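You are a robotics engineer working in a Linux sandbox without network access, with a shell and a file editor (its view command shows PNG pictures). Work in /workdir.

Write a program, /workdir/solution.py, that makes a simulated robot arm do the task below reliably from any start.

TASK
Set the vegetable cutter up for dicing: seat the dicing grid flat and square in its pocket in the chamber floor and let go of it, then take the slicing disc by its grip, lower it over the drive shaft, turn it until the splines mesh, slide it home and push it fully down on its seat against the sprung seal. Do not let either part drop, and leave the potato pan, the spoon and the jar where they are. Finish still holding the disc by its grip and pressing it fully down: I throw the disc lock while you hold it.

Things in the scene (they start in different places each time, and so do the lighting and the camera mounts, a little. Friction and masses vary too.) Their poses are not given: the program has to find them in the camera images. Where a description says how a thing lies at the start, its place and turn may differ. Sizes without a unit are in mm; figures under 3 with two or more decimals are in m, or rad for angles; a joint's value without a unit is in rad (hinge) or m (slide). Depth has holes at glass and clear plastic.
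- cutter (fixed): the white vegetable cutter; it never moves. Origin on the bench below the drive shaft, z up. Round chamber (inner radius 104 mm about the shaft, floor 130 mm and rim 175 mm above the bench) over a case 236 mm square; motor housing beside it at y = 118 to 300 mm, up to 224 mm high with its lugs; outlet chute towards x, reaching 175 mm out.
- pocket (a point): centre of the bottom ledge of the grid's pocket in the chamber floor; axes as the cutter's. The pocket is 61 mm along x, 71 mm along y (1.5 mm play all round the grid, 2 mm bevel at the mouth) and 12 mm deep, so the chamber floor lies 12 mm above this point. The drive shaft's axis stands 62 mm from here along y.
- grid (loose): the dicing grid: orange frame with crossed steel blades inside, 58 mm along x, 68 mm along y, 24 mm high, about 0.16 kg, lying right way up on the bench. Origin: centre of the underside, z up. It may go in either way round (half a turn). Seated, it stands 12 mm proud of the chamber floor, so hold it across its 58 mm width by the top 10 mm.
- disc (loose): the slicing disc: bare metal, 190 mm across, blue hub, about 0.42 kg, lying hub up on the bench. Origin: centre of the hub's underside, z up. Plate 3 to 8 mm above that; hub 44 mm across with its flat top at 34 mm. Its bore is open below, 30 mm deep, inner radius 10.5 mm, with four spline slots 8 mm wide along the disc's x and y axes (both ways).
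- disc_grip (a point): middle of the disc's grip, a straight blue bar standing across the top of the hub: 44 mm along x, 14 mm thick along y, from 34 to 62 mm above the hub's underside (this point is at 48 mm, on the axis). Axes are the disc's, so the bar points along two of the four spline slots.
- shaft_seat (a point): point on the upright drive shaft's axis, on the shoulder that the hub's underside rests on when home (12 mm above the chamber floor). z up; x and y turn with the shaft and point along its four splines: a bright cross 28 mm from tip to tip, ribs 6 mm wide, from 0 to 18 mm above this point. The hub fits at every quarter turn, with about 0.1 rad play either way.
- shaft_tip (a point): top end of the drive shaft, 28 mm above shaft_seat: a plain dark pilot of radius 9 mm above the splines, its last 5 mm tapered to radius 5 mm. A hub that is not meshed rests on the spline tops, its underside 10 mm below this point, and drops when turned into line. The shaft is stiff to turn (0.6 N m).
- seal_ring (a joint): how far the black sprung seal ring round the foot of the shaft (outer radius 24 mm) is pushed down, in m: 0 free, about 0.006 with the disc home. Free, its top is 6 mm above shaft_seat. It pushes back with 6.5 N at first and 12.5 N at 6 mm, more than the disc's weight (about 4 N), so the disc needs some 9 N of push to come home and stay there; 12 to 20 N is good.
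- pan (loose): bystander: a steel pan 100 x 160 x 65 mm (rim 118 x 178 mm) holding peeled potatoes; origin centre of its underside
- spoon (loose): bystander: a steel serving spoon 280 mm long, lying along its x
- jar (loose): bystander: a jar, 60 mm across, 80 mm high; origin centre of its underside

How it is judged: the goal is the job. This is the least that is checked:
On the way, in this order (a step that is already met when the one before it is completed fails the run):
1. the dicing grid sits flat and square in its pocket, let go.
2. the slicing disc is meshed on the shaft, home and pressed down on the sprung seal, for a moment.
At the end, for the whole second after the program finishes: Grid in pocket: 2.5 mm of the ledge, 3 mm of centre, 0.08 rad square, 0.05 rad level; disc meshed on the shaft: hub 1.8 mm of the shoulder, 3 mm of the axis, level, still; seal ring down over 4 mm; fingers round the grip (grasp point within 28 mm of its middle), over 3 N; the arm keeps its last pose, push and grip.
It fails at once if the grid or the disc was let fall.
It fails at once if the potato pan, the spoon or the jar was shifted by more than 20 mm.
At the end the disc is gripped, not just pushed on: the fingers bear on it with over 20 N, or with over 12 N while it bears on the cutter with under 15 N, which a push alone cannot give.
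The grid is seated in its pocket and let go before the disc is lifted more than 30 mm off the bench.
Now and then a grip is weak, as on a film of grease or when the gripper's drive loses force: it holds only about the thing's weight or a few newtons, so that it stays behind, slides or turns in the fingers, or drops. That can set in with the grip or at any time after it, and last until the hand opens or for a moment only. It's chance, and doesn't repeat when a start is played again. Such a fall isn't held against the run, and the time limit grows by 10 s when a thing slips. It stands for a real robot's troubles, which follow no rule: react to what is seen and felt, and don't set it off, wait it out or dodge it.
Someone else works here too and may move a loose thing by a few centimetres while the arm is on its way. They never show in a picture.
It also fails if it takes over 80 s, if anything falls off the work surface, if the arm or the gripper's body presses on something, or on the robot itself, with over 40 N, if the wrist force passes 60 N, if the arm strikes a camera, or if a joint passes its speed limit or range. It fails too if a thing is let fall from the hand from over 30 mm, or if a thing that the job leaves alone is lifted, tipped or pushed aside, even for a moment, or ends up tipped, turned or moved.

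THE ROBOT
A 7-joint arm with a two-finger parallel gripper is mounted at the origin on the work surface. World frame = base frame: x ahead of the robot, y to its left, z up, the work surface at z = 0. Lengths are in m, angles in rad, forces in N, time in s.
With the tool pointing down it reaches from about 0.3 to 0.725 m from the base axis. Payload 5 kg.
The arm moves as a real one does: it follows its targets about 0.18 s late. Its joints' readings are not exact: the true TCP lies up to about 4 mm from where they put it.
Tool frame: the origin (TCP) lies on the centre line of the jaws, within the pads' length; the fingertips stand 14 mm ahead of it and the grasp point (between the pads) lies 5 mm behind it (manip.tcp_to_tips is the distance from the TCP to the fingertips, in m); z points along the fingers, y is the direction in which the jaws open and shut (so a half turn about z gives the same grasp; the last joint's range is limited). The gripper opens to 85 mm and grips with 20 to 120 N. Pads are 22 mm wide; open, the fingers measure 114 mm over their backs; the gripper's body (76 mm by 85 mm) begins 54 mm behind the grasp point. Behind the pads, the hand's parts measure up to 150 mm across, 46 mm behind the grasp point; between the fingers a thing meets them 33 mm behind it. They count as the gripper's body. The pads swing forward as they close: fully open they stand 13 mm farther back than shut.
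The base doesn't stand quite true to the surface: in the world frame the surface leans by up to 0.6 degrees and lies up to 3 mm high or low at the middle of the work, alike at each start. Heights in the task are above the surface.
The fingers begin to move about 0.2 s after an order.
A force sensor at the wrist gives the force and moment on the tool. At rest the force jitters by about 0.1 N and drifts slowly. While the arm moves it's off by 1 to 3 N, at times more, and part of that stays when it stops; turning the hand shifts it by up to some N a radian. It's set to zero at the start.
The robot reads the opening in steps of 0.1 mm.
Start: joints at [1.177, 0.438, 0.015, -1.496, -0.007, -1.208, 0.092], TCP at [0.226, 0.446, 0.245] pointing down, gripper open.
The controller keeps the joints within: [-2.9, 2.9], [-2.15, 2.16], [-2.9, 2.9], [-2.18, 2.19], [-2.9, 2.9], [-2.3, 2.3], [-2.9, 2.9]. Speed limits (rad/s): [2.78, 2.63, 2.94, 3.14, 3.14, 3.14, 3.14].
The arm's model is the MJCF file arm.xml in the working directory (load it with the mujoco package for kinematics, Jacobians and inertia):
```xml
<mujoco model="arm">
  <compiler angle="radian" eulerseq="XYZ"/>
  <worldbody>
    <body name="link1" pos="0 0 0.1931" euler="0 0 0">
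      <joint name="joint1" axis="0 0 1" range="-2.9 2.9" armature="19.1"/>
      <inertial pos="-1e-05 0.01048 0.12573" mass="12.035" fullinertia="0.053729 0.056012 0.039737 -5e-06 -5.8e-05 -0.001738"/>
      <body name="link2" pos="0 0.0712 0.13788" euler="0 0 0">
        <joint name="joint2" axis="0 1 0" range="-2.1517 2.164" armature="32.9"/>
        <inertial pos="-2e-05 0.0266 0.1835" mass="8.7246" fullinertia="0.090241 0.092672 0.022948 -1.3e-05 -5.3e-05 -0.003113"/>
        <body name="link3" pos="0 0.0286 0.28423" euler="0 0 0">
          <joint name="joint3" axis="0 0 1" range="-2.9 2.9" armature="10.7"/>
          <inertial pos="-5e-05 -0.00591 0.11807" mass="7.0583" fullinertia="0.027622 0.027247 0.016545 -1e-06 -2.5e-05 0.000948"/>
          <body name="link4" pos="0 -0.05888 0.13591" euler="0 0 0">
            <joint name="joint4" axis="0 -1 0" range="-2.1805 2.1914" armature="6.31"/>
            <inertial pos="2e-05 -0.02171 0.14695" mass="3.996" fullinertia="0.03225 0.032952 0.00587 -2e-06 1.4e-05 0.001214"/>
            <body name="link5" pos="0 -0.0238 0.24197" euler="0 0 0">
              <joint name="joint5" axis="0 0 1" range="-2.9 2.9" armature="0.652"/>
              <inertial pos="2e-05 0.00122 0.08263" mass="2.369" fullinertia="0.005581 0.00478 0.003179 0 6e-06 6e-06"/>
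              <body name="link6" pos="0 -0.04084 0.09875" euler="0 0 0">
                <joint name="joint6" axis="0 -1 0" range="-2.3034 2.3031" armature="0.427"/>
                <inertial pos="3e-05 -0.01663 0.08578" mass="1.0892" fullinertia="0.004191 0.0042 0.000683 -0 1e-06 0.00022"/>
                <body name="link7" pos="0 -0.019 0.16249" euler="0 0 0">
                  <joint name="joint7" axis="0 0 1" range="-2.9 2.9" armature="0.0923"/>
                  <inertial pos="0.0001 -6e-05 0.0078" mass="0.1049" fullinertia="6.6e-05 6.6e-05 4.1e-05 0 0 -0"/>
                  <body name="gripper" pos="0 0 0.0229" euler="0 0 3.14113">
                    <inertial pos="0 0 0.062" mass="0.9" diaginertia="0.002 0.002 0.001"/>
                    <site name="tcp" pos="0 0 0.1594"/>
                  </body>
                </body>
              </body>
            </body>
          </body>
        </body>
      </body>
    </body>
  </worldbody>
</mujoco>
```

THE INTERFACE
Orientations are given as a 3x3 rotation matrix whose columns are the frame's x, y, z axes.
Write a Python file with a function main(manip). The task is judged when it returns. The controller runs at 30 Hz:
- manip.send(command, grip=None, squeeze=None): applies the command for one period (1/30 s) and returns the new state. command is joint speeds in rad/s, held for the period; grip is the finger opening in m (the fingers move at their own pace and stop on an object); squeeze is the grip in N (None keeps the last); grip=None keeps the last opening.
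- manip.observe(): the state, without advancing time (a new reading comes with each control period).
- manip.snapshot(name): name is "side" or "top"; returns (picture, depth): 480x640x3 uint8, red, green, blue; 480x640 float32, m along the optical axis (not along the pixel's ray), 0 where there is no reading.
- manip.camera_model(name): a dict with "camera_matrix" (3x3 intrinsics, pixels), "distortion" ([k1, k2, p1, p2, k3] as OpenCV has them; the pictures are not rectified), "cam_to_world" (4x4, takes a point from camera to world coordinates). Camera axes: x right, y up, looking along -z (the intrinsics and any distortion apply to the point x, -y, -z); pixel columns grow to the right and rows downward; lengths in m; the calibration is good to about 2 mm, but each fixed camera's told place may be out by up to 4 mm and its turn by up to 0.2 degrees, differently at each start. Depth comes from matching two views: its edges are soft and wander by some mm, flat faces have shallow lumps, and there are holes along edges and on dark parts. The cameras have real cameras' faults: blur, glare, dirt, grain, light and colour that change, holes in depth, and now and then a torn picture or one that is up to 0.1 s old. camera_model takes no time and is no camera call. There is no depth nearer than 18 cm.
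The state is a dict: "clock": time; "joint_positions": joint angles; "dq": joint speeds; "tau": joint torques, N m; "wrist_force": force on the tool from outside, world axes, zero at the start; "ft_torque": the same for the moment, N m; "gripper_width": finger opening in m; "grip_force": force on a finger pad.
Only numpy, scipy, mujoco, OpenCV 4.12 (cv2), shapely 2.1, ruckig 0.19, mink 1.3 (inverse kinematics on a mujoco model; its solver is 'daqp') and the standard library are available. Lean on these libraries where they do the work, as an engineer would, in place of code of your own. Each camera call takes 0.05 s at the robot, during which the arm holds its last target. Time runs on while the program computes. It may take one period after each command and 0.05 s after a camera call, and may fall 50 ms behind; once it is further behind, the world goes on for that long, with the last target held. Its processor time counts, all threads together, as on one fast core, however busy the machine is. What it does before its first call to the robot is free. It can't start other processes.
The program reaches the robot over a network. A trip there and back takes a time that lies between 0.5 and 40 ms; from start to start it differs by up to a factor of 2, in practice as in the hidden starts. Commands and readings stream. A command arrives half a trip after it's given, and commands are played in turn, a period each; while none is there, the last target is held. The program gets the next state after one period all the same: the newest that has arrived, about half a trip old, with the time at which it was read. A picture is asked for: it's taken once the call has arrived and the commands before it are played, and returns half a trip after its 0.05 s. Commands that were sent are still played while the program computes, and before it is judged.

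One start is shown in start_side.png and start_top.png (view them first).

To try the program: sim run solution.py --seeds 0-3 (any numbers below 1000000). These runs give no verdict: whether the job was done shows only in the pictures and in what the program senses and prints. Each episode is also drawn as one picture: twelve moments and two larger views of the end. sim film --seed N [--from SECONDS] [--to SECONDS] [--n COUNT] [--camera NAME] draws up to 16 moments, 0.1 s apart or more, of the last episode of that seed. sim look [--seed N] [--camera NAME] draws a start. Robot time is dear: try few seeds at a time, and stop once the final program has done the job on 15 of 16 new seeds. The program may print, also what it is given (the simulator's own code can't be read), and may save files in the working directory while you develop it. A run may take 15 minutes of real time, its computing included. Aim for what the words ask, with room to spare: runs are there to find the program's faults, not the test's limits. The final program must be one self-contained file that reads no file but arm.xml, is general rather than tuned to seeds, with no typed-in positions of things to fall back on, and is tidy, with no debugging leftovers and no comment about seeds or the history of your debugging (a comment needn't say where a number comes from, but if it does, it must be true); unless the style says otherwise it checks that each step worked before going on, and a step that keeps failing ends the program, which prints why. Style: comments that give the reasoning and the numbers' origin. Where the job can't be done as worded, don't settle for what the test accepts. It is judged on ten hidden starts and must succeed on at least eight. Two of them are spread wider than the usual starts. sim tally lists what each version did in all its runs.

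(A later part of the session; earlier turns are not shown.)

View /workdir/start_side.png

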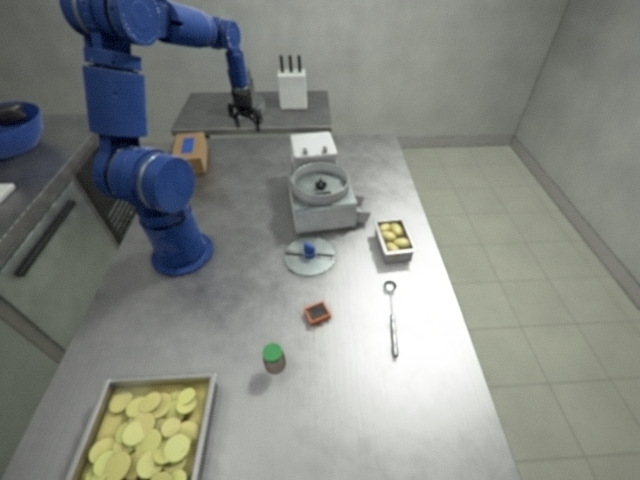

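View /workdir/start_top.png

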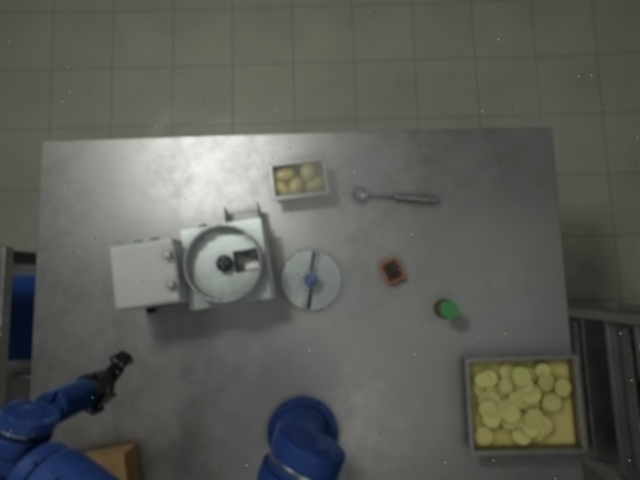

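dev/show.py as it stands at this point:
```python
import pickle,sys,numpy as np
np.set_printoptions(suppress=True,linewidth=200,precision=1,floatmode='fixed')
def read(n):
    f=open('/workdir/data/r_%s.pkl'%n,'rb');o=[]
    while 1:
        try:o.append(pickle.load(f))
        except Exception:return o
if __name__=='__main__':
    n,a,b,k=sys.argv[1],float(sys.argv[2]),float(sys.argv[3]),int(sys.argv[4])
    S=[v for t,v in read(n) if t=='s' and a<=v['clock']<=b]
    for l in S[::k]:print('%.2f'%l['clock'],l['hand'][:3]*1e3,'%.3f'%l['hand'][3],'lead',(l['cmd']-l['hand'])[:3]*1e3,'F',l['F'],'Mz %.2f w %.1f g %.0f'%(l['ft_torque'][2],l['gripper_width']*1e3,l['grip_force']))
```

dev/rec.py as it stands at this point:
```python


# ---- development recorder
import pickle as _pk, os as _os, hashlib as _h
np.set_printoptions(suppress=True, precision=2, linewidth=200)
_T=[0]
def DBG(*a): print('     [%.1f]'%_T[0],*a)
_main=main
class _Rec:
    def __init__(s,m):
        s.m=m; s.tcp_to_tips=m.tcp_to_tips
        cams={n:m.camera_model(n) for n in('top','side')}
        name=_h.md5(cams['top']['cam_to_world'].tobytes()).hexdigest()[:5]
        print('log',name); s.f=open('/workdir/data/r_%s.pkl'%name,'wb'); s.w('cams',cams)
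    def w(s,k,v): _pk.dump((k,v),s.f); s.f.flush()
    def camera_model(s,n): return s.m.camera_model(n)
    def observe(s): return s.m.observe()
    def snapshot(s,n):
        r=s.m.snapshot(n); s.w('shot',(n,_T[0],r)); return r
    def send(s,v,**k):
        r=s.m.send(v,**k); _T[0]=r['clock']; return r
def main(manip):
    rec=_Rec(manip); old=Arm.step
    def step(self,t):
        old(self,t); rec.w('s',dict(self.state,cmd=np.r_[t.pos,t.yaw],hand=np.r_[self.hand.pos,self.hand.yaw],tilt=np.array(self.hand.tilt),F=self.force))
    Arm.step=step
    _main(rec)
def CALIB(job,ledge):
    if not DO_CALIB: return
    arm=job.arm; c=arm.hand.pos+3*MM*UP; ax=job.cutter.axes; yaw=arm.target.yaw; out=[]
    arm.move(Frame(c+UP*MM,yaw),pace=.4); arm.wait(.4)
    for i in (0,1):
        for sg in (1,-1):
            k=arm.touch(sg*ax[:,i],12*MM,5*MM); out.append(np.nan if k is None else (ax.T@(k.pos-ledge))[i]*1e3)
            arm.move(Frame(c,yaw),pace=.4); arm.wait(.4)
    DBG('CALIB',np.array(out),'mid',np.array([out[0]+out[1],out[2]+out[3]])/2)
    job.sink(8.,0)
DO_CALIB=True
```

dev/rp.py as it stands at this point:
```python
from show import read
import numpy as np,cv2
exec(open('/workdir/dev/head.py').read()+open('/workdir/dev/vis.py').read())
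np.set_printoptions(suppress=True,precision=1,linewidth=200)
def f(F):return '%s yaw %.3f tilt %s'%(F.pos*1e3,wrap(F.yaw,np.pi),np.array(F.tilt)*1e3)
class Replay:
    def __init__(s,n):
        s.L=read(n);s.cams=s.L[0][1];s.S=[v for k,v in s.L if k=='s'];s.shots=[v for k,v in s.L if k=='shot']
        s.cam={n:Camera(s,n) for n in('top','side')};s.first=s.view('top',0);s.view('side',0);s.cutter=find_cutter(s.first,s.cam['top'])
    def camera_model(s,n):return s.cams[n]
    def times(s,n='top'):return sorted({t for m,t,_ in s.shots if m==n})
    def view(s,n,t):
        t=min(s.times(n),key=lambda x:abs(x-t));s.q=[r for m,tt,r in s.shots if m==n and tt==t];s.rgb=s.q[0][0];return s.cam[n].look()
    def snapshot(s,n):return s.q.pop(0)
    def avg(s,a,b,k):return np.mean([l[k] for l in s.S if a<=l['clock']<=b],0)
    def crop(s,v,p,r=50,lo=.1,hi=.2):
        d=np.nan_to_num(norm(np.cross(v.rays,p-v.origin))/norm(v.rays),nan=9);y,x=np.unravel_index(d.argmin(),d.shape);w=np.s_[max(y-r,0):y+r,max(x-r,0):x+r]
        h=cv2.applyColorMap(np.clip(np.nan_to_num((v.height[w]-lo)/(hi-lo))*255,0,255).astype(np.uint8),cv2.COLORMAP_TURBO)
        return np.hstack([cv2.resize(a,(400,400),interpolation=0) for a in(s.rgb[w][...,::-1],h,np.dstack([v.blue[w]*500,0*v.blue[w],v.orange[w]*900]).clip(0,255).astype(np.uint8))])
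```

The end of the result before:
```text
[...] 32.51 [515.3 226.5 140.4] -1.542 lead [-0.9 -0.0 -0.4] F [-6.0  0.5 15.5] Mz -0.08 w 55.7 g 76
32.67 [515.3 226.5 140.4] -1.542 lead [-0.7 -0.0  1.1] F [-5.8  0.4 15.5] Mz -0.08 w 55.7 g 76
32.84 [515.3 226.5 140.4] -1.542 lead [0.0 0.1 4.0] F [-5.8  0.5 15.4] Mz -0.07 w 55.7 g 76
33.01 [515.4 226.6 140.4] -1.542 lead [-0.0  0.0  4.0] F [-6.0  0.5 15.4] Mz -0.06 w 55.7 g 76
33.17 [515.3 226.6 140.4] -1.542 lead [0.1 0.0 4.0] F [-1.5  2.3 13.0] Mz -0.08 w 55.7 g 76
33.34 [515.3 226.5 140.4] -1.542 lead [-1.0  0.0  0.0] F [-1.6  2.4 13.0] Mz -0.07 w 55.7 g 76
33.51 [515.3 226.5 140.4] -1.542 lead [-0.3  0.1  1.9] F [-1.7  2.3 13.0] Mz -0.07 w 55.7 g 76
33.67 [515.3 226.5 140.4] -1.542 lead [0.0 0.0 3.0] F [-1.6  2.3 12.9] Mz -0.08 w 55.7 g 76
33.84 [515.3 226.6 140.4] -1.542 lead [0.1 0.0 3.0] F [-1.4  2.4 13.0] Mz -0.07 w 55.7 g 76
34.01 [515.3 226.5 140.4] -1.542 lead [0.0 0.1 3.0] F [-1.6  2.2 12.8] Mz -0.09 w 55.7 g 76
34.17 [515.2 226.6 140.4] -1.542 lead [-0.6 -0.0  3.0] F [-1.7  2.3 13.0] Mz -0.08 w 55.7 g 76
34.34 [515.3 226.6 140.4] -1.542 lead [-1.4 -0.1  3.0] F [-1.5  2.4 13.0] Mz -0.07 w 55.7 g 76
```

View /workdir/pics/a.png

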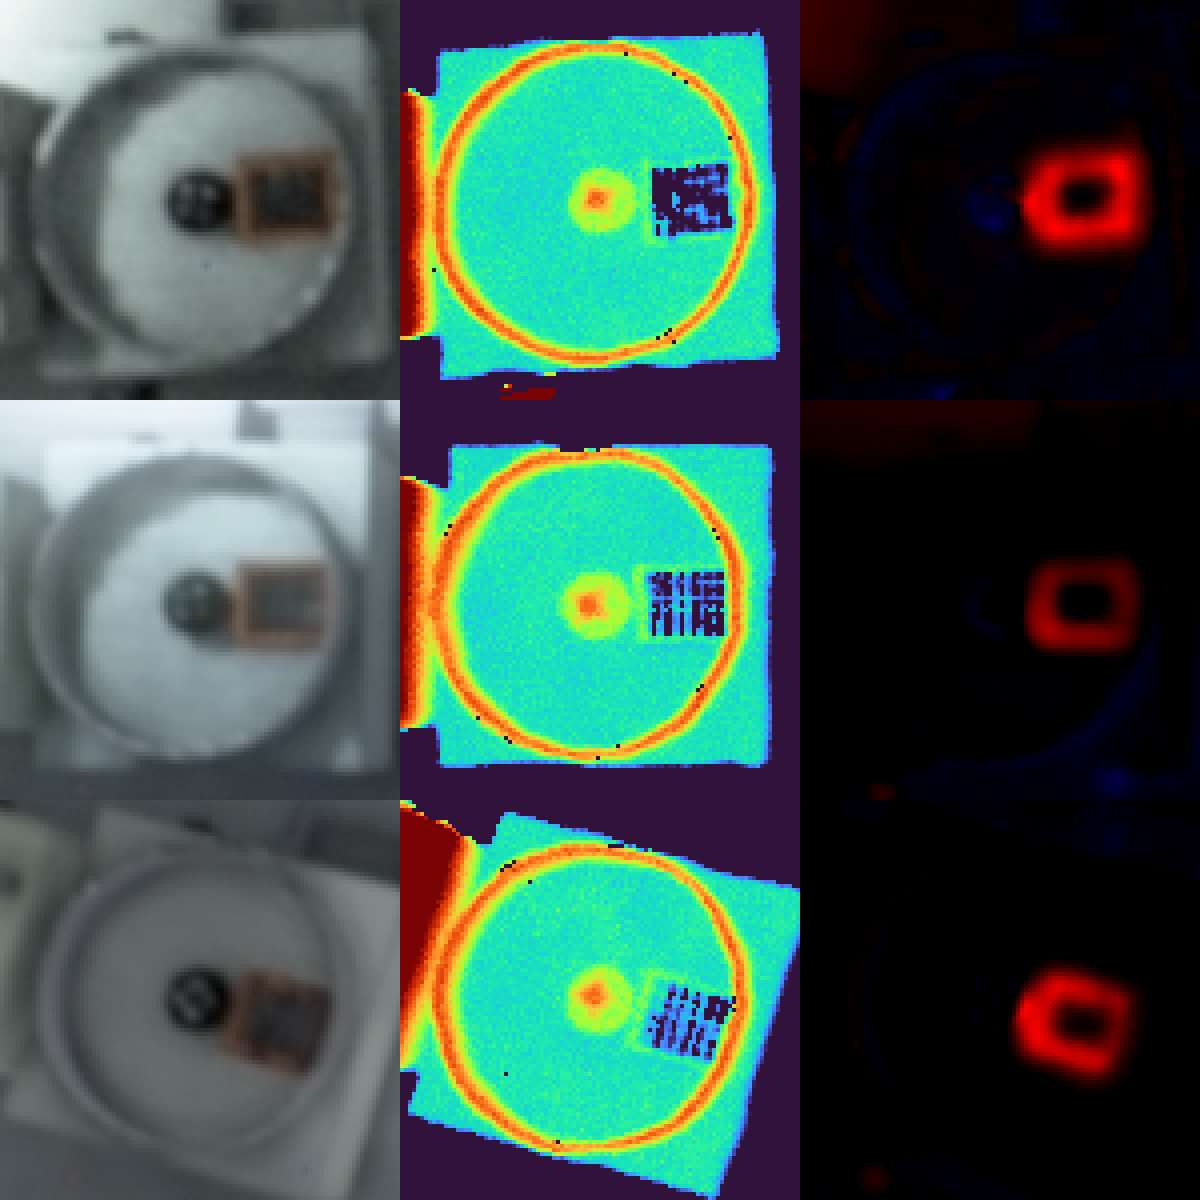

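```bash
cd /workdir/dev; python - <<'E'
s=open('rec.py').read()
s=s.replace("s.w('shot',(n,_T[0],r))","s.w('shot',(n,_T[0],(cv2.imencode('.jpg',r[0],[1,97,cv2.IMWRITE_JPEG_SAMPLING_FACTOR,cv2.IMWRITE_JPEG_SAMPLING_FACTOR_444])[1],(r[1]*5000).clip(0,65535).astype(np.uint16))))")
s=s.replace("F=self.force)","F=self.force,qc=self.commanded.q)")
open('rec.py','w').write(s)
s=open('rp.py').read()
s=s.replace("s.q=[r for m,tt,r","s.q=[r if r[0].ndim==3 else (cv2.imdecode(r[0],1),r[1].astype(np.float32)/5000) for m,tt,r")
open('rp.py','w').write(s)
E
cat > exp2.py <<'E'
def main(manip):
    arm=Arm(manip,mujoco.MjModel.from_xml_path('arm.xml'))
    arm.move(Frame(np.array([.36,.1,.28]),.3),Frame(np.array([.5,-.35,.25]),-.6));arm.move(Frame(np.array([.5,-.35,.2]),-.6));arm.wait(1)
    def ramp(v,d):
        for i in range(round(abs(d/v)*30)):arm.nudge(UP*v*DT)
    ramp(-.005,.008);ramp(.005,.014);ramp(-.005,.012);arm.wait(.5)
    for d in(.003,-.003,.006,-.006):
        arm.nudge(UP*d);arm.wait(1.2)
    arm.nudge(UP*.002);arm.wait(3)
    ramp(.015,.015);ramp(-.015,.015);arm.wait(.5)
E
cat head.py vis.py arm.py exp2.py rec.py > e2.py; cd ..; sim run dev/e2.py --seeds 2; cd dev; python - <<'E'
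from show import *
S=[v for t,v in read('4b2fc') if t=='s']
for l in S[110::4]:print('%.2f z %.1f cmd %.1f'%(l['clock'],l['hand'][2]*1e3,l['cmd'][2]*1e3),'e',((l['qc']-l['joint_positions'])*1e3)[[1,3,5]],'q',((l['joint_positions']-S[120]['qc'])*1e3)[[1,3,5]],l['tau'][[1,3]])
E
```

```text
seed 2: ran (23.27 s)
  peaks (forces smoothed over 0.04 s; joint_speed as a share of its limit): {'wrist_N': 1.99, 'joint_speed': 0.48}
  printed:
    log 4b2fc
seed 2 drawn, picture: /workdir/pics/film_15_2.png
1 run
3.70 z 200.9 cmd 200.0 e [ 0.8 -1.3  0.7] q [-0.8  1.3 -0.7] [-42.2   7.2]
3.83 z 200.8 cmd 200.0 e [ 0.7 -1.0  0.3] q [-0.7  1.0 -0.3] [-41.8   7.0]
3.97 z 200.9 cmd 200.0 e [ 0.7 -0.8  0.2] q [-0.7  0.8 -0.2] [-41.3   6.9]
4.10 z 200.8 cmd 200.0 e [ 0.7 -0.8  0.2] q [-0.7  0.8 -0.2] [-40.9   7.0]
4.23 z 200.8 cmd 199.8 e [ 0.9 -0.9  0.5] q [-0.8  0.6 -0.1] [-40.4   7.0]
4.37 z 200.7 cmd 199.2 e [ 1.4 -1.8  1.7] q [-0.8  0.4  0.3] [-37.8   6.6]
4.50 z 200.4 cmd 198.5 e [ 1.9 -2.0  2.0] q [-0.8 -0.5  1.6] [-32.8   6.8]
4.63 z 200.1 cmd 197.8 e [ 2.5 -2.0  2.2] q [-0.8 -1.5  3.1] [-25.8   6.9]
4.77 z 199.2 cmd 197.2 e [ 2.0 -2.1  2.2] q [ 0.2 -2.6  4.6] [-31.6   6.7]
4.90 z 197.8 cmd 196.5 e [ 1.0 -2.0  2.1] q [ 1.7 -3.7  6.3] [-35.7   7.0]
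5.03 z 197.2 cmd 195.8 e [ 1.0 -2.1  2.2] q [ 2.2 -4.8  7.8] [-33.7   6.8]
5.17 z 196.8 cmd 195.2 e [ 1.4 -2.1  2.2] q [ 2.3 -5.8  9.4] [-32.3   6.8]
5.30 z 196.1 cmd 194.5 e [ 1.4 -2.0  2.2] q [ 2.8 -6.9 11.0] [-32.9   6.9]
5.43 z 195.4 cmd 193.8 e [ 1.4 -2.0  2.2] q [ 3.4 -8.0 12.6] [-33.2   6.8]
5.57 z 194.7 cmd 193.2 e [ 1.3 -2.1  2.2] q [ 3.9 -9.0 14.2] [-33.2   6.7]
5.70 z 194.0 cmd 192.5 e [ 1.3 -2.0  2.2] q [  4.6 -10.1  15.8] [-33.1   6.7]
5.83 z 193.4 cmd 192.2 e [ 1.1 -1.5  1.3] q [  5.0 -11.2  17.5] [-33.1   6.7]
5.97 z 192.9 cmd 192.8 e [ 0.2  0.3 -1.0] q [  5.4 -11.9  18.2] [-35.0   7.5]
6.10 z 192.9 cmd 193.5 e [-0.4  1.3 -2.6] q [  5.4 -11.9  18.2] [-38.8  10.3]
6.23 z 192.9 cmd 194.2 e [-0.9  2.4 -4.2] q [  5.4 -11.9  18.2] [-44.9  14.9]
6.37 z 192.9 cmd 194.8 e [-1.4  3.4 -5.8] q [  5.4 -11.9  18.2] [-53.1  21.3]
6.50 z 193.0 cmd 195.5 e [-1.9  4.5 -7.4] q [  5.3 -11.9  18.2] [-63.3  29.5]
6.63 z 193.2 cmd 196.2 e [-2.4  4.9 -5.3] q [  5.4 -11.2  14.5] [-75.6  33.9]
6.77 z 194.3 cmd 196.8 e [-3.0  2.3 -4.0] q [ 5.4 -7.5 11.6] [-89.7  30.8]
6.90 z 194.7 cmd 197.5 e [-3.5  1.6 -3.1] q [ 5.4 -5.7  9.1] [-106.0   32.0]
7.03 z 195.2 cmd 198.2 e [-3.9  1.3 -2.7] q [ 5.3 -4.3  7.1] [-121.4   32.0]
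7.17 z 197.0 cmd 198.8 e [-2.2  1.1 -2.4] q [ 3.1 -3.1  5.2] [-112.8   32.0]
7.30 z 198.9 cmd 199.5 e [-0.4  0.9 -2.3] q [ 0.7 -1.7  3.5] [-108.7   31.8]
7.43 z 199.8 cmd 200.2 e [-0.0  0.9 -2.2] q [-0.1 -0.6  1.8] [-111.1   32.0]
7.57 z 200.4 cmd 200.8 e [-0.1  0.9 -2.2] q [-0.5  0.5  0.1] [-112.7   32.1]
7.70 z 201.1 cmd 201.5 e [-0.2  0.9 -2.2] q [-0.9  1.6 -1.5] [-112.3   32.0]
7.83 z 201.8 cmd 202.2 e [-0.1  0.9 -2.1] q [-1.5  2.7 -3.1] [-111.8   31.9]
7.97 z 202.5 cmd 202.8 e [ 0.0  0.9 -2.1] q [-2.2  3.8 -4.8] [-112.0   32.0]
8.10 z 203.1 cmd 203.5 e [-0.1  0.9 -2.1] q [-2.5  5.0 -6.4] [-112.0   32.0]
8.23 z 203.9 cmd 204.2 e [ 0.0  0.9 -2.1] q [-3.1  6.1 -8.0] [-112.0   32.1]
8.37 z 204.5 cmd 204.8 e [-0.0  0.9 -2.1] q [-3.6  7.2 -9.6] [-112.0   32.0]
8.50 z 205.1 cmd 205.5 e [-0.0  0.9 -2.1] q [ -4.0   8.3 -11.2] [-111.9   32.1]
8.63 z 205.8 cmd 205.8 e [ 0.2  0.3 -1.3] q [ -4.6   9.5 -12.8] [-112.0   32.1]
8.77 z 206.3 cmd 205.2 e [ 1.1 -1.6  1.1] q [ -4.9  10.2 -13.6] [-110.3   31.2]
8.90 z 206.3 cmd 204.5 e [ 1.6 -2.6  2.8] q [ -4.9  10.2 -13.7] [-106.7   28.3]
9.03 z 206.3 cmd 203.8 e [ 2.0 -3.8  4.4] q [ -4.9  10.2 -13.7] [-101.1   23.2]
9.17 z 206.3 cmd 203.2 e [ 2.6 -5.0  6.0] q [ -5.0  10.2 -13.7] [-93.6  16.6]
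9.30 z 206.3 cmd 202.5 e [ 3.0 -6.0  7.6] q [ -4.9  10.2 -13.6] [-84.0   7.9]
9.43 z 205.8 cmd 201.8 e [ 3.6 -5.7  5.3] q [-4.9  8.8 -9.7] [-72.8   5.8]
9.57 z 204.7 cmd 201.2 e [ 4.1 -3.4  4.1] q [-4.9  5.4 -6.9] [-59.3   7.8]
9.70 z 204.2 cmd 200.5 e [ 4.6 -2.8  3.2] q [-4.9  3.7 -4.4] [-44.0   7.0]
9.83 z 203.7 cmd 199.8 e [ 5.1 -2.5  2.7] q [-5.0  2.2 -2.3] [-26.8   6.9]
9.97 z 202.4 cmd 199.2 e [ 4.2 -2.3  2.5] q [-3.6  0.9 -0.5] [-29.8   6.7]
10.10 z 200.4 cmd 198.5 e [ 2.0 -2.1  2.3] q [-0.8 -0.4  1.3] [-36.2   7.1]
10.23 z 199.3 cmd 197.8 e [ 1.4 -2.0  2.3] q [ 0.3 -1.5  2.9] [-34.8   7.0]
10.37 z 198.7 cmd 197.2 e [ 1.4 -2.1  2.3] q [ 0.7 -2.5  4.5] [-32.8   6.7]
10.50 z 198.1 cmd 196.5 e [ 1.5 -2.1  2.2] q [ 1.2 -3.6  6.3] [-32.8   6.8]
10.63 z 197.3 cmd 195.8 e [ 1.4 -2.1  2.2] q [ 1.8 -4.8  7.8] [-33.2   6.7]
10.77 z 196.8 cmd 195.2 e [ 1.4 -2.1  2.2] q [ 2.3 -5.8  9.4] [-33.2   6.8]
10.90 z 196.2 cmd 194.5 e [ 1.4 -2.1  2.2] q [ 2.9 -6.8 11.0] [-33.1   6.8]
11.03 z 195.4 cmd 194.0 e [ 1.2 -1.7  1.7] q [ 3.4 -8.0 12.7] [-33.1   6.9]
11.17 z 194.9 cmd 194.0 e [ 0.8 -0.9  0.5] q [ 3.8 -8.9 13.9] [-33.9   7.1]
11.30 z 194.7 cmd 194.0 e [ 0.7 -0.7  0.2] q [ 4.0 -9.1 14.2] [-33.8   6.8]
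11.43 z 194.7 cmd 194.0 e [ 0.6 -0.7  0.1] q [ 4.0 -9.1 14.3] [-33.7   6.8]
11.57 z 194.7 cmd 197.0 e [-1.7  4.2 -7.1] q [ 4.0 -9.2 14.3] [-38.0   9.1]
11.70 z 194.7 cmd 197.0 e [-1.7  4.2 -7.1] q [ 4.0 -9.1 14.3] [-51.7  20.3]
11.83 z 194.7 cmd 197.0 e [-1.7  4.3 -7.1] q [ 4.0 -9.2 14.4] [-60.9  28.6]
11.97 z 194.8 cmd 197.0 e [-1.7  4.0 -3.7] q [ 4.0 -9.0 10.9] [-70.0  34.6]
12.10 z 195.7 cmd 197.0 e [-1.7  1.3 -2.1] q [ 4.0 -6.2  9.3] [-79.2  30.8]
12.23 z 196.0 cmd 197.0 e [-1.7  0.3 -1.1] q [ 4.0 -5.2  8.3] [-88.3  31.6]
12.37 z 196.1 cmd 197.0 e [-1.7 -0.0 -0.6] q [ 3.9 -4.9  7.8] [-97.6  31.9]
12.50 z 196.2 cmd 197.0 e [-1.7 -0.4 -0.3] q [ 4.0 -4.6  7.6] [-106.9   31.9]
12.63 z 196.2 cmd 197.0 e [-1.7 -0.5 -0.2] q [ 4.0 -4.4  7.4] [-116.0   31.8]
12.77 z 196.4 cmd 194.0 e [ 1.0 -5.3  7.1] q [ 3.7 -4.5  7.3] [-117.5   32.0]
12.90 z 197.0 cmd 194.0 e [ 1.9 -5.3  7.1] q [ 2.7 -4.4  7.3] [-105.7   21.0]
13.03 z 197.1 cmd 194.0 e [ 2.0 -5.4  7.1] q [ 2.6 -4.4  7.3] [-100.6   12.4]
13.17 z 197.0 cmd 194.0 e [ 1.9 -5.4  4.8] q [ 2.7 -4.4  9.6] [-95.7   4.7]
13.30 z 196.4 cmd 194.0 e [ 2.0 -3.3  2.5] q [ 2.7 -6.5 11.9] [-90.8   7.2]
13.43 z 195.8 cmd 194.0 e [ 1.9 -1.6  1.4] q [ 2.7 -8.2 13.0] [-85.7   7.4]
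13.57 z 195.7 cmd 194.0 e [ 2.0 -1.3  0.8] q [ 2.7 -8.5 13.6] [-80.7   6.8]
13.70 z 195.5 cmd 194.0 e [ 1.9 -0.9  0.5] q [ 2.7 -8.9 13.9] [-75.7   7.0]
13.83 z 195.3 cmd 194.0 e [ 1.9 -0.7  0.3] q [ 2.7 -9.1 14.1] [-70.7   6.9]
13.97 z 195.3 cmd 194.0 e [ 1.9 -0.7  0.2] q [ 2.7 -9.1 14.2] [-65.7   6.8]
14.10 z 195.3 cmd 200.0 e [ -2.7   9.1 -14.3] q [ 2.7 -9.1 14.3] [-85.3  23.9]
14.23 z 195.6 cmd 200.0 e [-2.7  8.1 -9.5] q [ 2.7 -8.1  9.5] [-99.8  35.0]
14.37 z 197.3 cmd 200.0 e [-2.7  2.8 -4.4] q [ 2.7 -2.8  4.4] [-112.7   30.0]
14.50 z 198.1 cmd 200.0 e [-2.5  1.0 -2.1] q [ 2.5 -1.0  2.1] [-118.9   31.9]
14.63 z 199.5 cmd 200.0 e [-0.4  0.3 -1.1] q [ 0.4 -0.3  1.1] [-110.2   31.8]
14.77 z 200.4 cmd 200.0 e [ 0.6 -0.3 -0.5] q [-0.6  0.3  0.5] [-109.3   31.7]
14.90 z 200.5 cmd 200.0 e [ 0.8 -0.4 -0.3] q [-0.8  0.4  0.3] [-110.4   32.0]
15.03 z 200.5 cmd 200.0 e [ 0.7 -0.4 -0.2] q [-0.7  0.4  0.2] [-110.4   31.9]
15.17 z 200.5 cmd 200.0 e [ 0.8 -0.5 -0.1] q [-0.8  0.5  0.1] [-110.3   32.0]
15.30 z 200.5 cmd 194.0 e [  5.4 -10.3  14.4] q [-0.7  0.6  0.0] [-92.8  20.5]
15.43 z 200.4 cmd 194.0 e [  5.3 -10.1  12.3] q [-0.7  0.3  2.1] [-70.2   3.0]
15.57 z 198.8 cmd 194.0 e [ 5.3 -5.2  5.4] q [-0.7 -4.6  9.0] [-52.2   8.1]
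15.70 z 197.9 cmd 194.0 e [ 5.3 -2.4  2.6] q [-0.7 -7.4 11.8] [-34.0   7.6]
15.83 z 197.5 cmd 194.0 e [ 4.9 -1.8  1.4] q [-0.3 -8.0 13.0] [-25.9   6.5]
15.97 z 195.7 cmd 194.0 e [ 2.3 -1.1  0.7] q [ 2.3 -8.7 13.7] [-35.5   7.0]
16.10 z 194.7 cmd 194.0 e [ 0.8 -0.8  0.4] q [ 3.8 -9.0 14.0] [-36.3   7.1]
16.23 z 194.6 cmd 194.0 e [ 0.7 -0.7  0.2] q [ 3.9 -9.0 14.2] [-34.7   6.7]
16.37 z 194.5 cmd 194.0 e [ 0.7 -0.7  0.1] q [ 4.0 -9.1 14.3] [-34.5   6.8]
16.50 z 194.5 cmd 196.0 e [-0.9  2.6 -4.7] q [ 4.0 -9.2 14.3] [-36.9   8.4]
16.63 z 194.5 cmd 196.0 e [-0.9  2.5 -4.7] q [ 3.9 -9.1 14.3] [-45.9  15.7]
16.77 z 194.6 cmd 196.0 e [-0.9  2.6 -4.7] q [ 3.9 -9.1 14.3] [-51.7  21.1]
16.90 z 194.6 cmd 196.0 e [-0.9  2.6 -4.7] q [ 3.9 -9.2 14.3] [-57.5  26.3]
17.03 z 194.6 cmd 196.0 e [-0.9  2.6 -4.4] q [ 3.9 -9.1 14.0] [-63.5  31.3]
17.17 z 194.7 cmd 196.0 e [-0.8  2.3 -1.7] q [ 3.9 -8.9 11.3] [-69.4  33.8]
17.30 z 195.4 cmd 196.0 e [-0.9  0.2 -1.0] q [ 3.9 -6.7 10.6] [-75.3  30.9]
17.43 z 195.7 cmd 196.0 e [-0.8 -0.1 -0.5] q [ 3.9 -6.4 10.1] [-81.3  32.0]
17.57 z 195.7 cmd 196.0 e [-0.9 -0.3 -0.2] q [ 3.9 -6.2  9.8] [-87.2  32.0]
17.70 z 195.8 cmd 196.0 e [-0.8 -0.5 -0.1] q [ 3.9 -6.0  9.8] [-93.2  31.8]
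17.83 z 195.8 cmd 196.0 e [-0.8 -0.5 -0.1] q [ 3.9 -6.0  9.7] [-99.1  31.8]
17.97 z 195.8 cmd 196.0 e [-0.8 -0.6  0.0] q [ 3.9 -6.0  9.6] [-104.9   31.7]
18.10 z 195.8 cmd 196.0 e [-0.8 -0.6  0.0] q [ 3.9 -5.9  9.6] [-110.9   31.9]
18.23 z 195.8 cmd 196.0 e [-0.9 -0.6  0.1] q [ 3.9 -6.0  9.6] [-116.7   31.8]
18.37 z 195.8 cmd 196.0 e [-0.8 -0.6  0.0] q [ 3.9 -6.0  9.6] [-119.5   31.9]
18.50 z 196.7 cmd 196.0 e [ 0.6 -0.6  0.0] q [ 2.5 -6.0  9.6] [-109.3   31.9]
18.63 z 197.0 cmd 196.0 e [ 1.0 -0.6  0.0] q [ 2.0 -5.9  9.6] [-110.5   31.8]
18.77 z 196.9 cmd 196.0 e [ 1.0 -0.6  0.0] q [ 2.1 -5.9  9.6] [-110.5   31.9]
18.90 z 196.9 cmd 196.0 e [ 1.0 -0.6  0.0] q [ 2.0 -5.9  9.6] [-110.6   31.9]
19.03 z 196.9 cmd 196.0 e [ 1.0 -0.6  0.0] q [ 2.0 -6.0  9.6] [-110.6   31.9]
19.17 z 196.9 cmd 196.0 e [ 1.0 -0.5 -0.0] q [ 2.1 -6.0  9.6] [-110.6   31.9]
19.30 z 196.9 cmd 196.0 e [ 1.0 -0.6  0.0] q [ 2.0 -6.0  9.6] [-110.6   31.9]
19.43 z 196.9 cmd 196.0 e [ 1.0 -0.6  0.1] q [ 2.1 -6.0  9.5] [-110.5   31.8]
19.57 z 197.0 cmd 197.5 e [-0.1  1.8 -3.6] q [ 2.0 -5.9  9.6] [-112.4   33.2]
19.70 z 197.4 cmd 199.5 e [-1.7  3.6 -5.2] q [ 2.1 -4.4  6.4] [-121.5   32.7]
19.83 z 199.6 cmd 201.5 e [-1.5  3.4 -6.1] q [ 0.4 -0.9  2.5] [-113.1   32.0]
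19.97 z 201.9 cmd 203.5 e [-0.8  3.6 -6.2] q [-1.8  2.2 -2.2] [-110.2   32.0]
20.10 z 203.7 cmd 205.5 e [-1.0  3.8 -6.4] q [-3.0  5.4 -7.0] [-112.0   32.2]
20.23 z 205.6 cmd 207.5 e [-1.2  3.9 -6.4] q [ -4.3   8.8 -11.8] [-112.7   32.2]
20.37 z 207.6 cmd 209.5 e [-1.3  4.0 -6.4] q [ -5.7  12.2 -16.6] [-112.3   32.2]
20.50 z 209.6 cmd 210.5 e [-0.5  2.3 -4.0] q [ -7.1  15.6 -21.5] [-112.0   32.2]
20.63 z 211.0 cmd 208.5 e [ 2.0 -3.5  3.3] q [ -8.2  17.9 -24.0] [-107.1   29.8]
20.77 z 211.0 cmd 206.5 e [ 3.4 -6.9  8.2] q [ -8.2  17.9 -23.9] [-96.8  20.7]
20.90 z 211.0 cmd 204.5 e [  4.8 -10.4  13.1] q [ -8.2  17.9 -24.0] [-80.1   5.5]
21.03 z 209.6 cmd 202.5 e [ 6.3 -9.6 11.0] q [ -8.2  13.7 -17.0] [-57.7   6.2]
21.17 z 207.5 cmd 200.5 e [ 7.8 -6.6  9.0] q [ -8.2   7.4 -10.3] [-29.6   7.9]
21.30 z 205.2 cmd 198.5 e [ 7.6 -6.0  7.8] q [-6.5  3.6 -4.2] [-24.9   6.3]
21.43 z 201.2 cmd 196.5 e [ 4.5 -5.4  7.2] q [-1.9 -0.3  1.2] [-35.6   7.0]
21.57 z 198.1 cmd 196.0 e [ 1.8 -2.7  3.4] q [ 1.3 -3.8  6.2] [-37.4   7.7]
21.70 z 197.0 cmd 196.0 e [ 0.8 -1.1  1.1] q [ 2.2 -5.5  8.5] [-35.4   7.5]
21.83 z 196.9 cmd 196.0 e [ 0.8 -0.9  0.4] q [ 2.3 -5.7  9.2] [-34.4   6.8]
21.97 z 196.9 cmd 196.0 e [ 0.8 -0.7  0.2] q [ 2.3 -5.8  9.5] [-33.7   6.9]
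```

```bash
cd /workdir/dev; python - <<'E'
from show import *
S=[v for t,v in read('39486') if t=='s']
for a,b,k in((31.9,38.6,4),(14.2,15.4,2)):
  for l in [l for l in S if a<l['clock']<b][::k]:print('%.2f z %.1f lead'%(l['clock'],l['hand'][2]*1e3),(l['cmd']-l['hand'])[:3]*1e3,'q',((l['joint_positions']-S[-1]['joint_positions'])*1e3)[[0,1,3,5]],l['tau'][[0,1,3,5]],l['F'])
E
```

```text
31.91 z 142.5 lead [-0.4 -0.1 -1.5] q [-153.3  726.9  509.9  216.9] [-10.5 -28.9   6.1   5.4] [-0.9 -0.0 -0.1]
32.04 z 141.7 lead [-0.3 -0.1 -1.5] q [-153.3  727.8  509.0  218.6] [ -9.9 -29.0   6.2   5.4] [-1.5 -0.2  0.4]
32.17 z 140.9 lead [-0.4 -0.1 -1.5] q [-153.3  728.7  508.1  220.5] [ -9.2 -29.2   6.3   5.6] [-1.7 -0.1  0.5]
32.31 z 140.4 lead [-0.5 -0.2 -1.5] q [-153.3  729.5  507.8  221.7] [ -8.6 -26.1   4.7   6.3] [-3.9  1.1 13.4]
32.44 z 140.4 lead [-0.7 -0.1 -0.8] q [-153.2  729.5  507.7  221.8] [ -7.9 -25.6   3.1   7.0] [-6.0  0.4 15.6]
32.58 z 140.4 lead [-1.0 -0.1 -0.2] q [-153.3  729.5  507.6  221.8] [ -6.6 -34.5   1.9   6.7] [-5.8  0.3 15.6]
32.71 z 140.4 lead [-0.5 -0.0  1.9] q [-153.3  729.4  507.7  221.8] [ -6.2 -42.1   3.5   5.4] [-5.7  0.4 15.4]
32.84 z 140.4 lead [0.0 0.1 4.0] q [-153.3  729.5  507.7  221.7] [ -8.2 -54.8  15.7   0.5] [-5.8  0.5 15.4]
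32.98 z 140.4 lead [0.0 0.0 4.0] q [-153.3  729.5  507.7  221.8] [ -8.9 -60.9  23.4  -3.3] [-5.9  0.4 15.4]
33.11 z 140.4 lead [0.0 0.0 4.0] q [-153.3  729.5  507.8  221.6] [ -9.2 -62.2  25.6  -4.3] [-1.6  2.3 12.8]
33.24 z 140.4 lead [0.0 0.0 4.0] q [-153.2  729.5  507.8  221.6] [ -9.1 -62.4  26.1  -4.8] [-1.6  2.3 13.1]
33.38 z 140.4 lead [-1.0  0.0  0.0] q [-153.3  729.4  507.8  221.6] [ -8.3 -57.4  22.7  -3.8] [-1.6  2.4 12.9]
33.51 z 140.4 lead [-0.3  0.1  1.9] q [-153.3  729.5  507.7  221.6] [ -6.3 -47.6  10.4   1.5] [-1.7  2.3 13.0]
33.64 z 140.4 lead [0.0 0.1 3.0] q [-153.3  729.5  507.8  221.6] [ -8.3 -51.6  17.1   0.1] [-1.5  2.3 13.1]
33.77 z 140.4 lead [0.0 0.0 3.0] q [-153.3  729.4  507.8  221.6] [ -8.9 -53.3  21.4  -1.8] [-1.6  2.3 12.9]
33.91 z 140.4 lead [0.1 0.0 3.0] q [-153.3  729.4  507.7  221.6] [ -9.1 -53.6  22.8  -2.5] [-1.5  2.3 12.8]
34.04 z 140.4 lead [0.1 0.0 3.0] q [-153.3  729.4  507.8  221.5] [ -9.1 -53.8  23.0  -2.6] [-1.6  2.3 13.0]
34.17 z 140.4 lead [-0.6 -0.0  3.0] q [-153.2  729.5  507.7  221.6] [ -8.2 -57.2  21.1  -2.4] [-1.7  2.3 13.0]
34.31 z 140.4 lead [-1.3  0.0  3.0] q [-153.2  729.4  507.8  221.6] [ -5.8 -65.4  15.4  -1.6] [-1.5  2.3 12.9]
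34.44 z 140.4 lead [-1.9 -0.0  3.0] q [-153.2  729.5  507.8  221.6] [ -3.3 -74.6   8.5  -0.7] [-1.7  2.2 13.0]
34.58 z 140.4 lead [-2.6 -0.1  3.0] q [-153.2  729.4  507.8  221.6] [ -0.7 -84.1   1.4   0.5] [-1.5  2.2 13.0]
34.71 z 140.3 lead [1.1 0.2 0.1] q [-153.3  729.4  507.4  221.7] [ -2.2 -74.0   1.8   1.5] [ 2.8  3.7 24.2]
34.84 z 140.3 lead [0.5 0.1 2.0] q [-153.3  729.4  507.3  221.7] [-10.4 -32.1  18.6   1.6] [ 2.9  3.5 24.3]
34.98 z 140.4 lead [0.1 0.1 3.0] q [-153.3  729.3  507.4  221.7] [ -9.7 -46.0  23.3  -0.5] [ 2.7  3.8 24.3]
35.11 z 140.4 lead [0.1 0.1 3.0] q [-153.3  729.4  507.5  221.6] [ -9.2 -52.2  23.5  -2.0] [-0.8  1.4 19.4]
35.24 z 140.4 lead [0.2 0.1 3.0] q [-153.2  729.4  507.5  221.6] [ -9.1 -53.5  23.9  -2.6] [-0.8  1.3 19.3]
35.38 z 140.4 lead [0.1 0.1 3.0] q [-153.3  729.4  507.5  221.6] [ -9.1 -53.7  23.9  -2.6] [-0.8  1.2 19.4]
35.51 z 140.4 lead [0.1 0.8 3.0] q [-153.3  729.4  507.5  221.5] [ -7.1 -52.4  24.8  -2.7] [-0.8  1.3 19.4]
35.64 z 140.4 lead [0.1 1.5 3.0] q [-153.3  729.5  507.6  221.6] [ -2.5 -49.1  27.1  -3.1] [-0.9  1.4 19.3]
35.77 z 140.4 lead [-0.0 -1.0 -0.0] q [-153.3  729.4  507.9  221.5] [  2.5 -45.3  28.6  -3.5] [-3.6 -1.3 12.0]
35.91 z 140.4 lead [ 0.0 -0.6  1.2] q [-153.3  729.5  507.8  221.4] [-12.9 -38.6  15.0   1.1] [-3.5 -1.2 12.1]
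36.04 z 140.4 lead [0.0 0.1 3.0] q [-153.3  729.5  507.8  221.5] [-11.3 -47.2  17.1   0.5] [-3.4 -1.1 12.0]
36.17 z 140.4 lead [0.0 0.1 3.0] q [-153.3  729.5  507.8  221.5] [ -9.5 -52.4  21.1  -1.5] [-3.3 -1.1 12.0]
36.31 z 140.5 lead [0.0 0.1 2.9] q [-153.2  729.4  507.8  221.5] [ -9.2 -53.6  22.3  -2.4] [-3.4 -1.1 11.7]
36.44 z 140.4 lead [0.1 0.1 3.0] q [-153.3  729.5  507.8  221.5] [ -9.2 -53.8  22.6  -2.5] [-3.4 -1.2 11.9]
36.58 z 140.4 lead [ 0.0 -0.4  3.0] q [-153.3  729.5  507.8  221.5] [-10.4 -54.6  22.4  -2.6] [-3.4 -1.1 12.0]
36.71 z 140.4 lead [ 0.1 -1.1  3.0] q [-153.3  729.4  507.8  221.4] [-14.5 -57.6  20.3  -2.3] [-3.2 -1.1 11.9]
36.84 z 140.4 lead [ 0.1 -1.7  3.0] q [-153.3  729.4  507.8  221.5] [-19.5 -61.3  17.6  -1.9] [-3.5 -0.8 11.9]
36.98 z 140.4 lead [-0.0  1.1  0.0] q [-153.5  729.5  507.8  221.4] [-20.5 -65.1  14.8  -1.4] [-6.4  3.8 13.4]
37.11 z 140.4 lead [-0.0  0.8  1.3] q [-153.8  729.4  507.8  221.4] [ -3.7 -33.9  16.5   1.1] [-7.5  3.0 14.1]
37.24 z 140.4 lead [-0.0  0.2  3.0] q [-153.7  729.4  507.8  221.4] [ -4.8 -43.8  19.8   0.1] [-7.6  3.3 14.2]
37.38 z 140.4 lead [0.0 0.2 3.0] q [-153.7  729.5  507.8  221.4] [ -6.5 -51.8  22.0  -1.7] [-7.5  3.2 14.1]
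37.51 z 140.4 lead [0.0 0.2 3.0] q [-153.7  729.4  507.8  221.4] [ -6.6 -53.4  22.6  -2.4] [-7.6  3.2 14.1]
37.64 z 140.4 lead [-0.0  0.3  3.0] q [-153.7  729.4  507.8  221.5] [ -6.6 -53.7  22.7  -2.6] [-7.5  3.2 14.1]
37.77 z 140.4 lead [-0.4  0.4  3.4] q [-153.7  729.5  507.8  221.4] [ -5.9 -55.7  22.5  -2.7] [-7.6  3.2 14.2]
37.91 z 140.4 lead [-0.9  0.6  4.1] q [-153.8  729.5  507.8  221.4] [ -3.0 -64.6  20.7  -3.1] [-7.6  3.1 14.2]
38.04 z 140.5 lead [-1.3  0.8  4.5] q [-153.8  729.4  507.8  221.4] [  0.6 -75.3  18.6  -3.7] [-7.5  3.1 14.1]
38.17 z 140.4 lead [-1.2  0.8  4.5] q [-153.7  729.5  507.8  221.4] [  2.1 -80.2  17.5  -4.1] [-7.5  3.2 14.1]
38.31 z 140.4 lead [-1.4  0.8  4.5] q [-153.8  729.5  507.9  221.5] [  5.1 -93.3  19.6  -6.1] [0.6 0.4 2.1]
38.44 z 140.4 lead [0.3 1.7 4.5] q [-153.8  729.4  507.8  216.3] [  11.4 -116.4   25.3   -5.0] [-0.3 -0.1  1.7]
38.58 z 142.1 lead [0.5 1.8 3.3] q [-153.8  726.5  507.8  214.1] [  18.2 -107.5   31.1   -5.1] [ 0.2 -0.2  2.1]
14.21 z 2.4 lead [-0.8  0.2 -1.5] q [-1355.2  1112.3   838.7   274.0] [-13.5 -45.4   4.9   4.9] [-0.2 -0.2  0.2]
14.28 z 2.0 lead [-0.8  0.3 -1.5] q [-1355.2  1112.8   838.7   274.5] [-13.4 -45.5   4.5   5.0] [-0.0 -0.0  0.2]
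14.34 z 1.7 lead [-0.8  0.3 -1.5] q [-1355.2  1113.2   838.7   275.1] [-13.3 -45.4   4.0   5.0] [ 0.1 -0.1  0.1]
14.41 z 1.4 lead [-0.9  0.3 -1.6] q [-1355.2  1113.7   838.8   275.6] [-13.2 -45.5   3.7   4.9] [ 0.1 -0.2  0.2]
14.47 z 1.1 lead [-0.8  0.3 -1.5] q [-1355.2  1114.2   838.7   276.1] [-13.2 -45.5   3.3   5.0] [ 0.1 -0.3  0.2]
14.54 z 0.8 lead [-0.9  0.3 -1.6] q [-1355.2  1114.7   838.8   276.6] [-13.1 -45.1   2.8   5.1] [-0.6  1.3  6.1]
14.61 z 0.7 lead [-0.1  0.0  1.2] q [-1355.2  1114.8   838.8   276.7] [-12.4 -43.3   4.6   4.9] [-0.7  2.7 13.7]
14.68 z 0.7 lead [-0.1  0.0  2.2] q [-1355.2  1114.8   838.9   276.7] [-11.5 -49.6   9.8   3.0] [-0.9  2.6 13.8]
14.74 z 0.7 lead [-0.2  0.1  5.5] q [-1355.2  1114.8   838.9   276.8] [-11.1 -60.5  12.7   1.0] [-0.9  2.7 13.6]
14.81 z 0.7 lead [-0.5  0.2 11.0] q [-1355.2  1114.8   838.8   276.7] [-11.1 -89.0  14.0  -2.0] [-0.9  2.6 13.7]
14.88 z 0.7 lead [-0.6  0.2 16.9] q [-1355.2  1114.8   838.8   276.5] [ -11.6 -134.2   14.6   -6.1] [ 0.4  0.9 13.1]
14.94 z 1.8 lead [ 0.4 -0.7 20.6] q [-1355.2  1113.2   838.8   270.8] [ -12.0 -162.2   16.0   -5.5] [-0.0 -0.5  0.1]
15.01 z 5.4 lead [ 1.6 -1.8 19.1] q [-1355.2  1107.7   838.7   260.5] [ -12.0 -162.8   19.8   -5.0] [-0.6 -0.6 -0.7]
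15.07 z 11.4 lead [ 1.9 -1.6 13.4] q [-1355.2  1098.5   838.7   251.9] [ -11.9 -134.8   23.9   -4.8] [-0.5 -0.8  0.2]
15.14 z 17.7 lead [ 1.6 -0.6  7.1] q [-1355.2  1089.0   838.8   245.9] [ -11.9 -107.0   27.9   -4.9] [0.2 0.2 1.2]
15.21 z 22.1 lead [1.2 0.1 2.7] q [-1355.2  1082.4   838.8   242.2] [-11.9 -96.9  31.8  -4.9] [-0.4 -0.2  0.9]
15.28 z 24.3 lead [0.7 0.5 0.5] q [-1355.2  1079.4   839.5   240.0] [ -11.7 -103.4   30.0   -5.0] [-0.3 -0.3  0.6]
15.34 z 25.0 lead [ 0.5  0.8 -0.2] q [-1355.2  1079.0   840.9   238.6] [ -11.6 -111.0   28.7   -4.9] [-0.0 -0.1  0.1]
```

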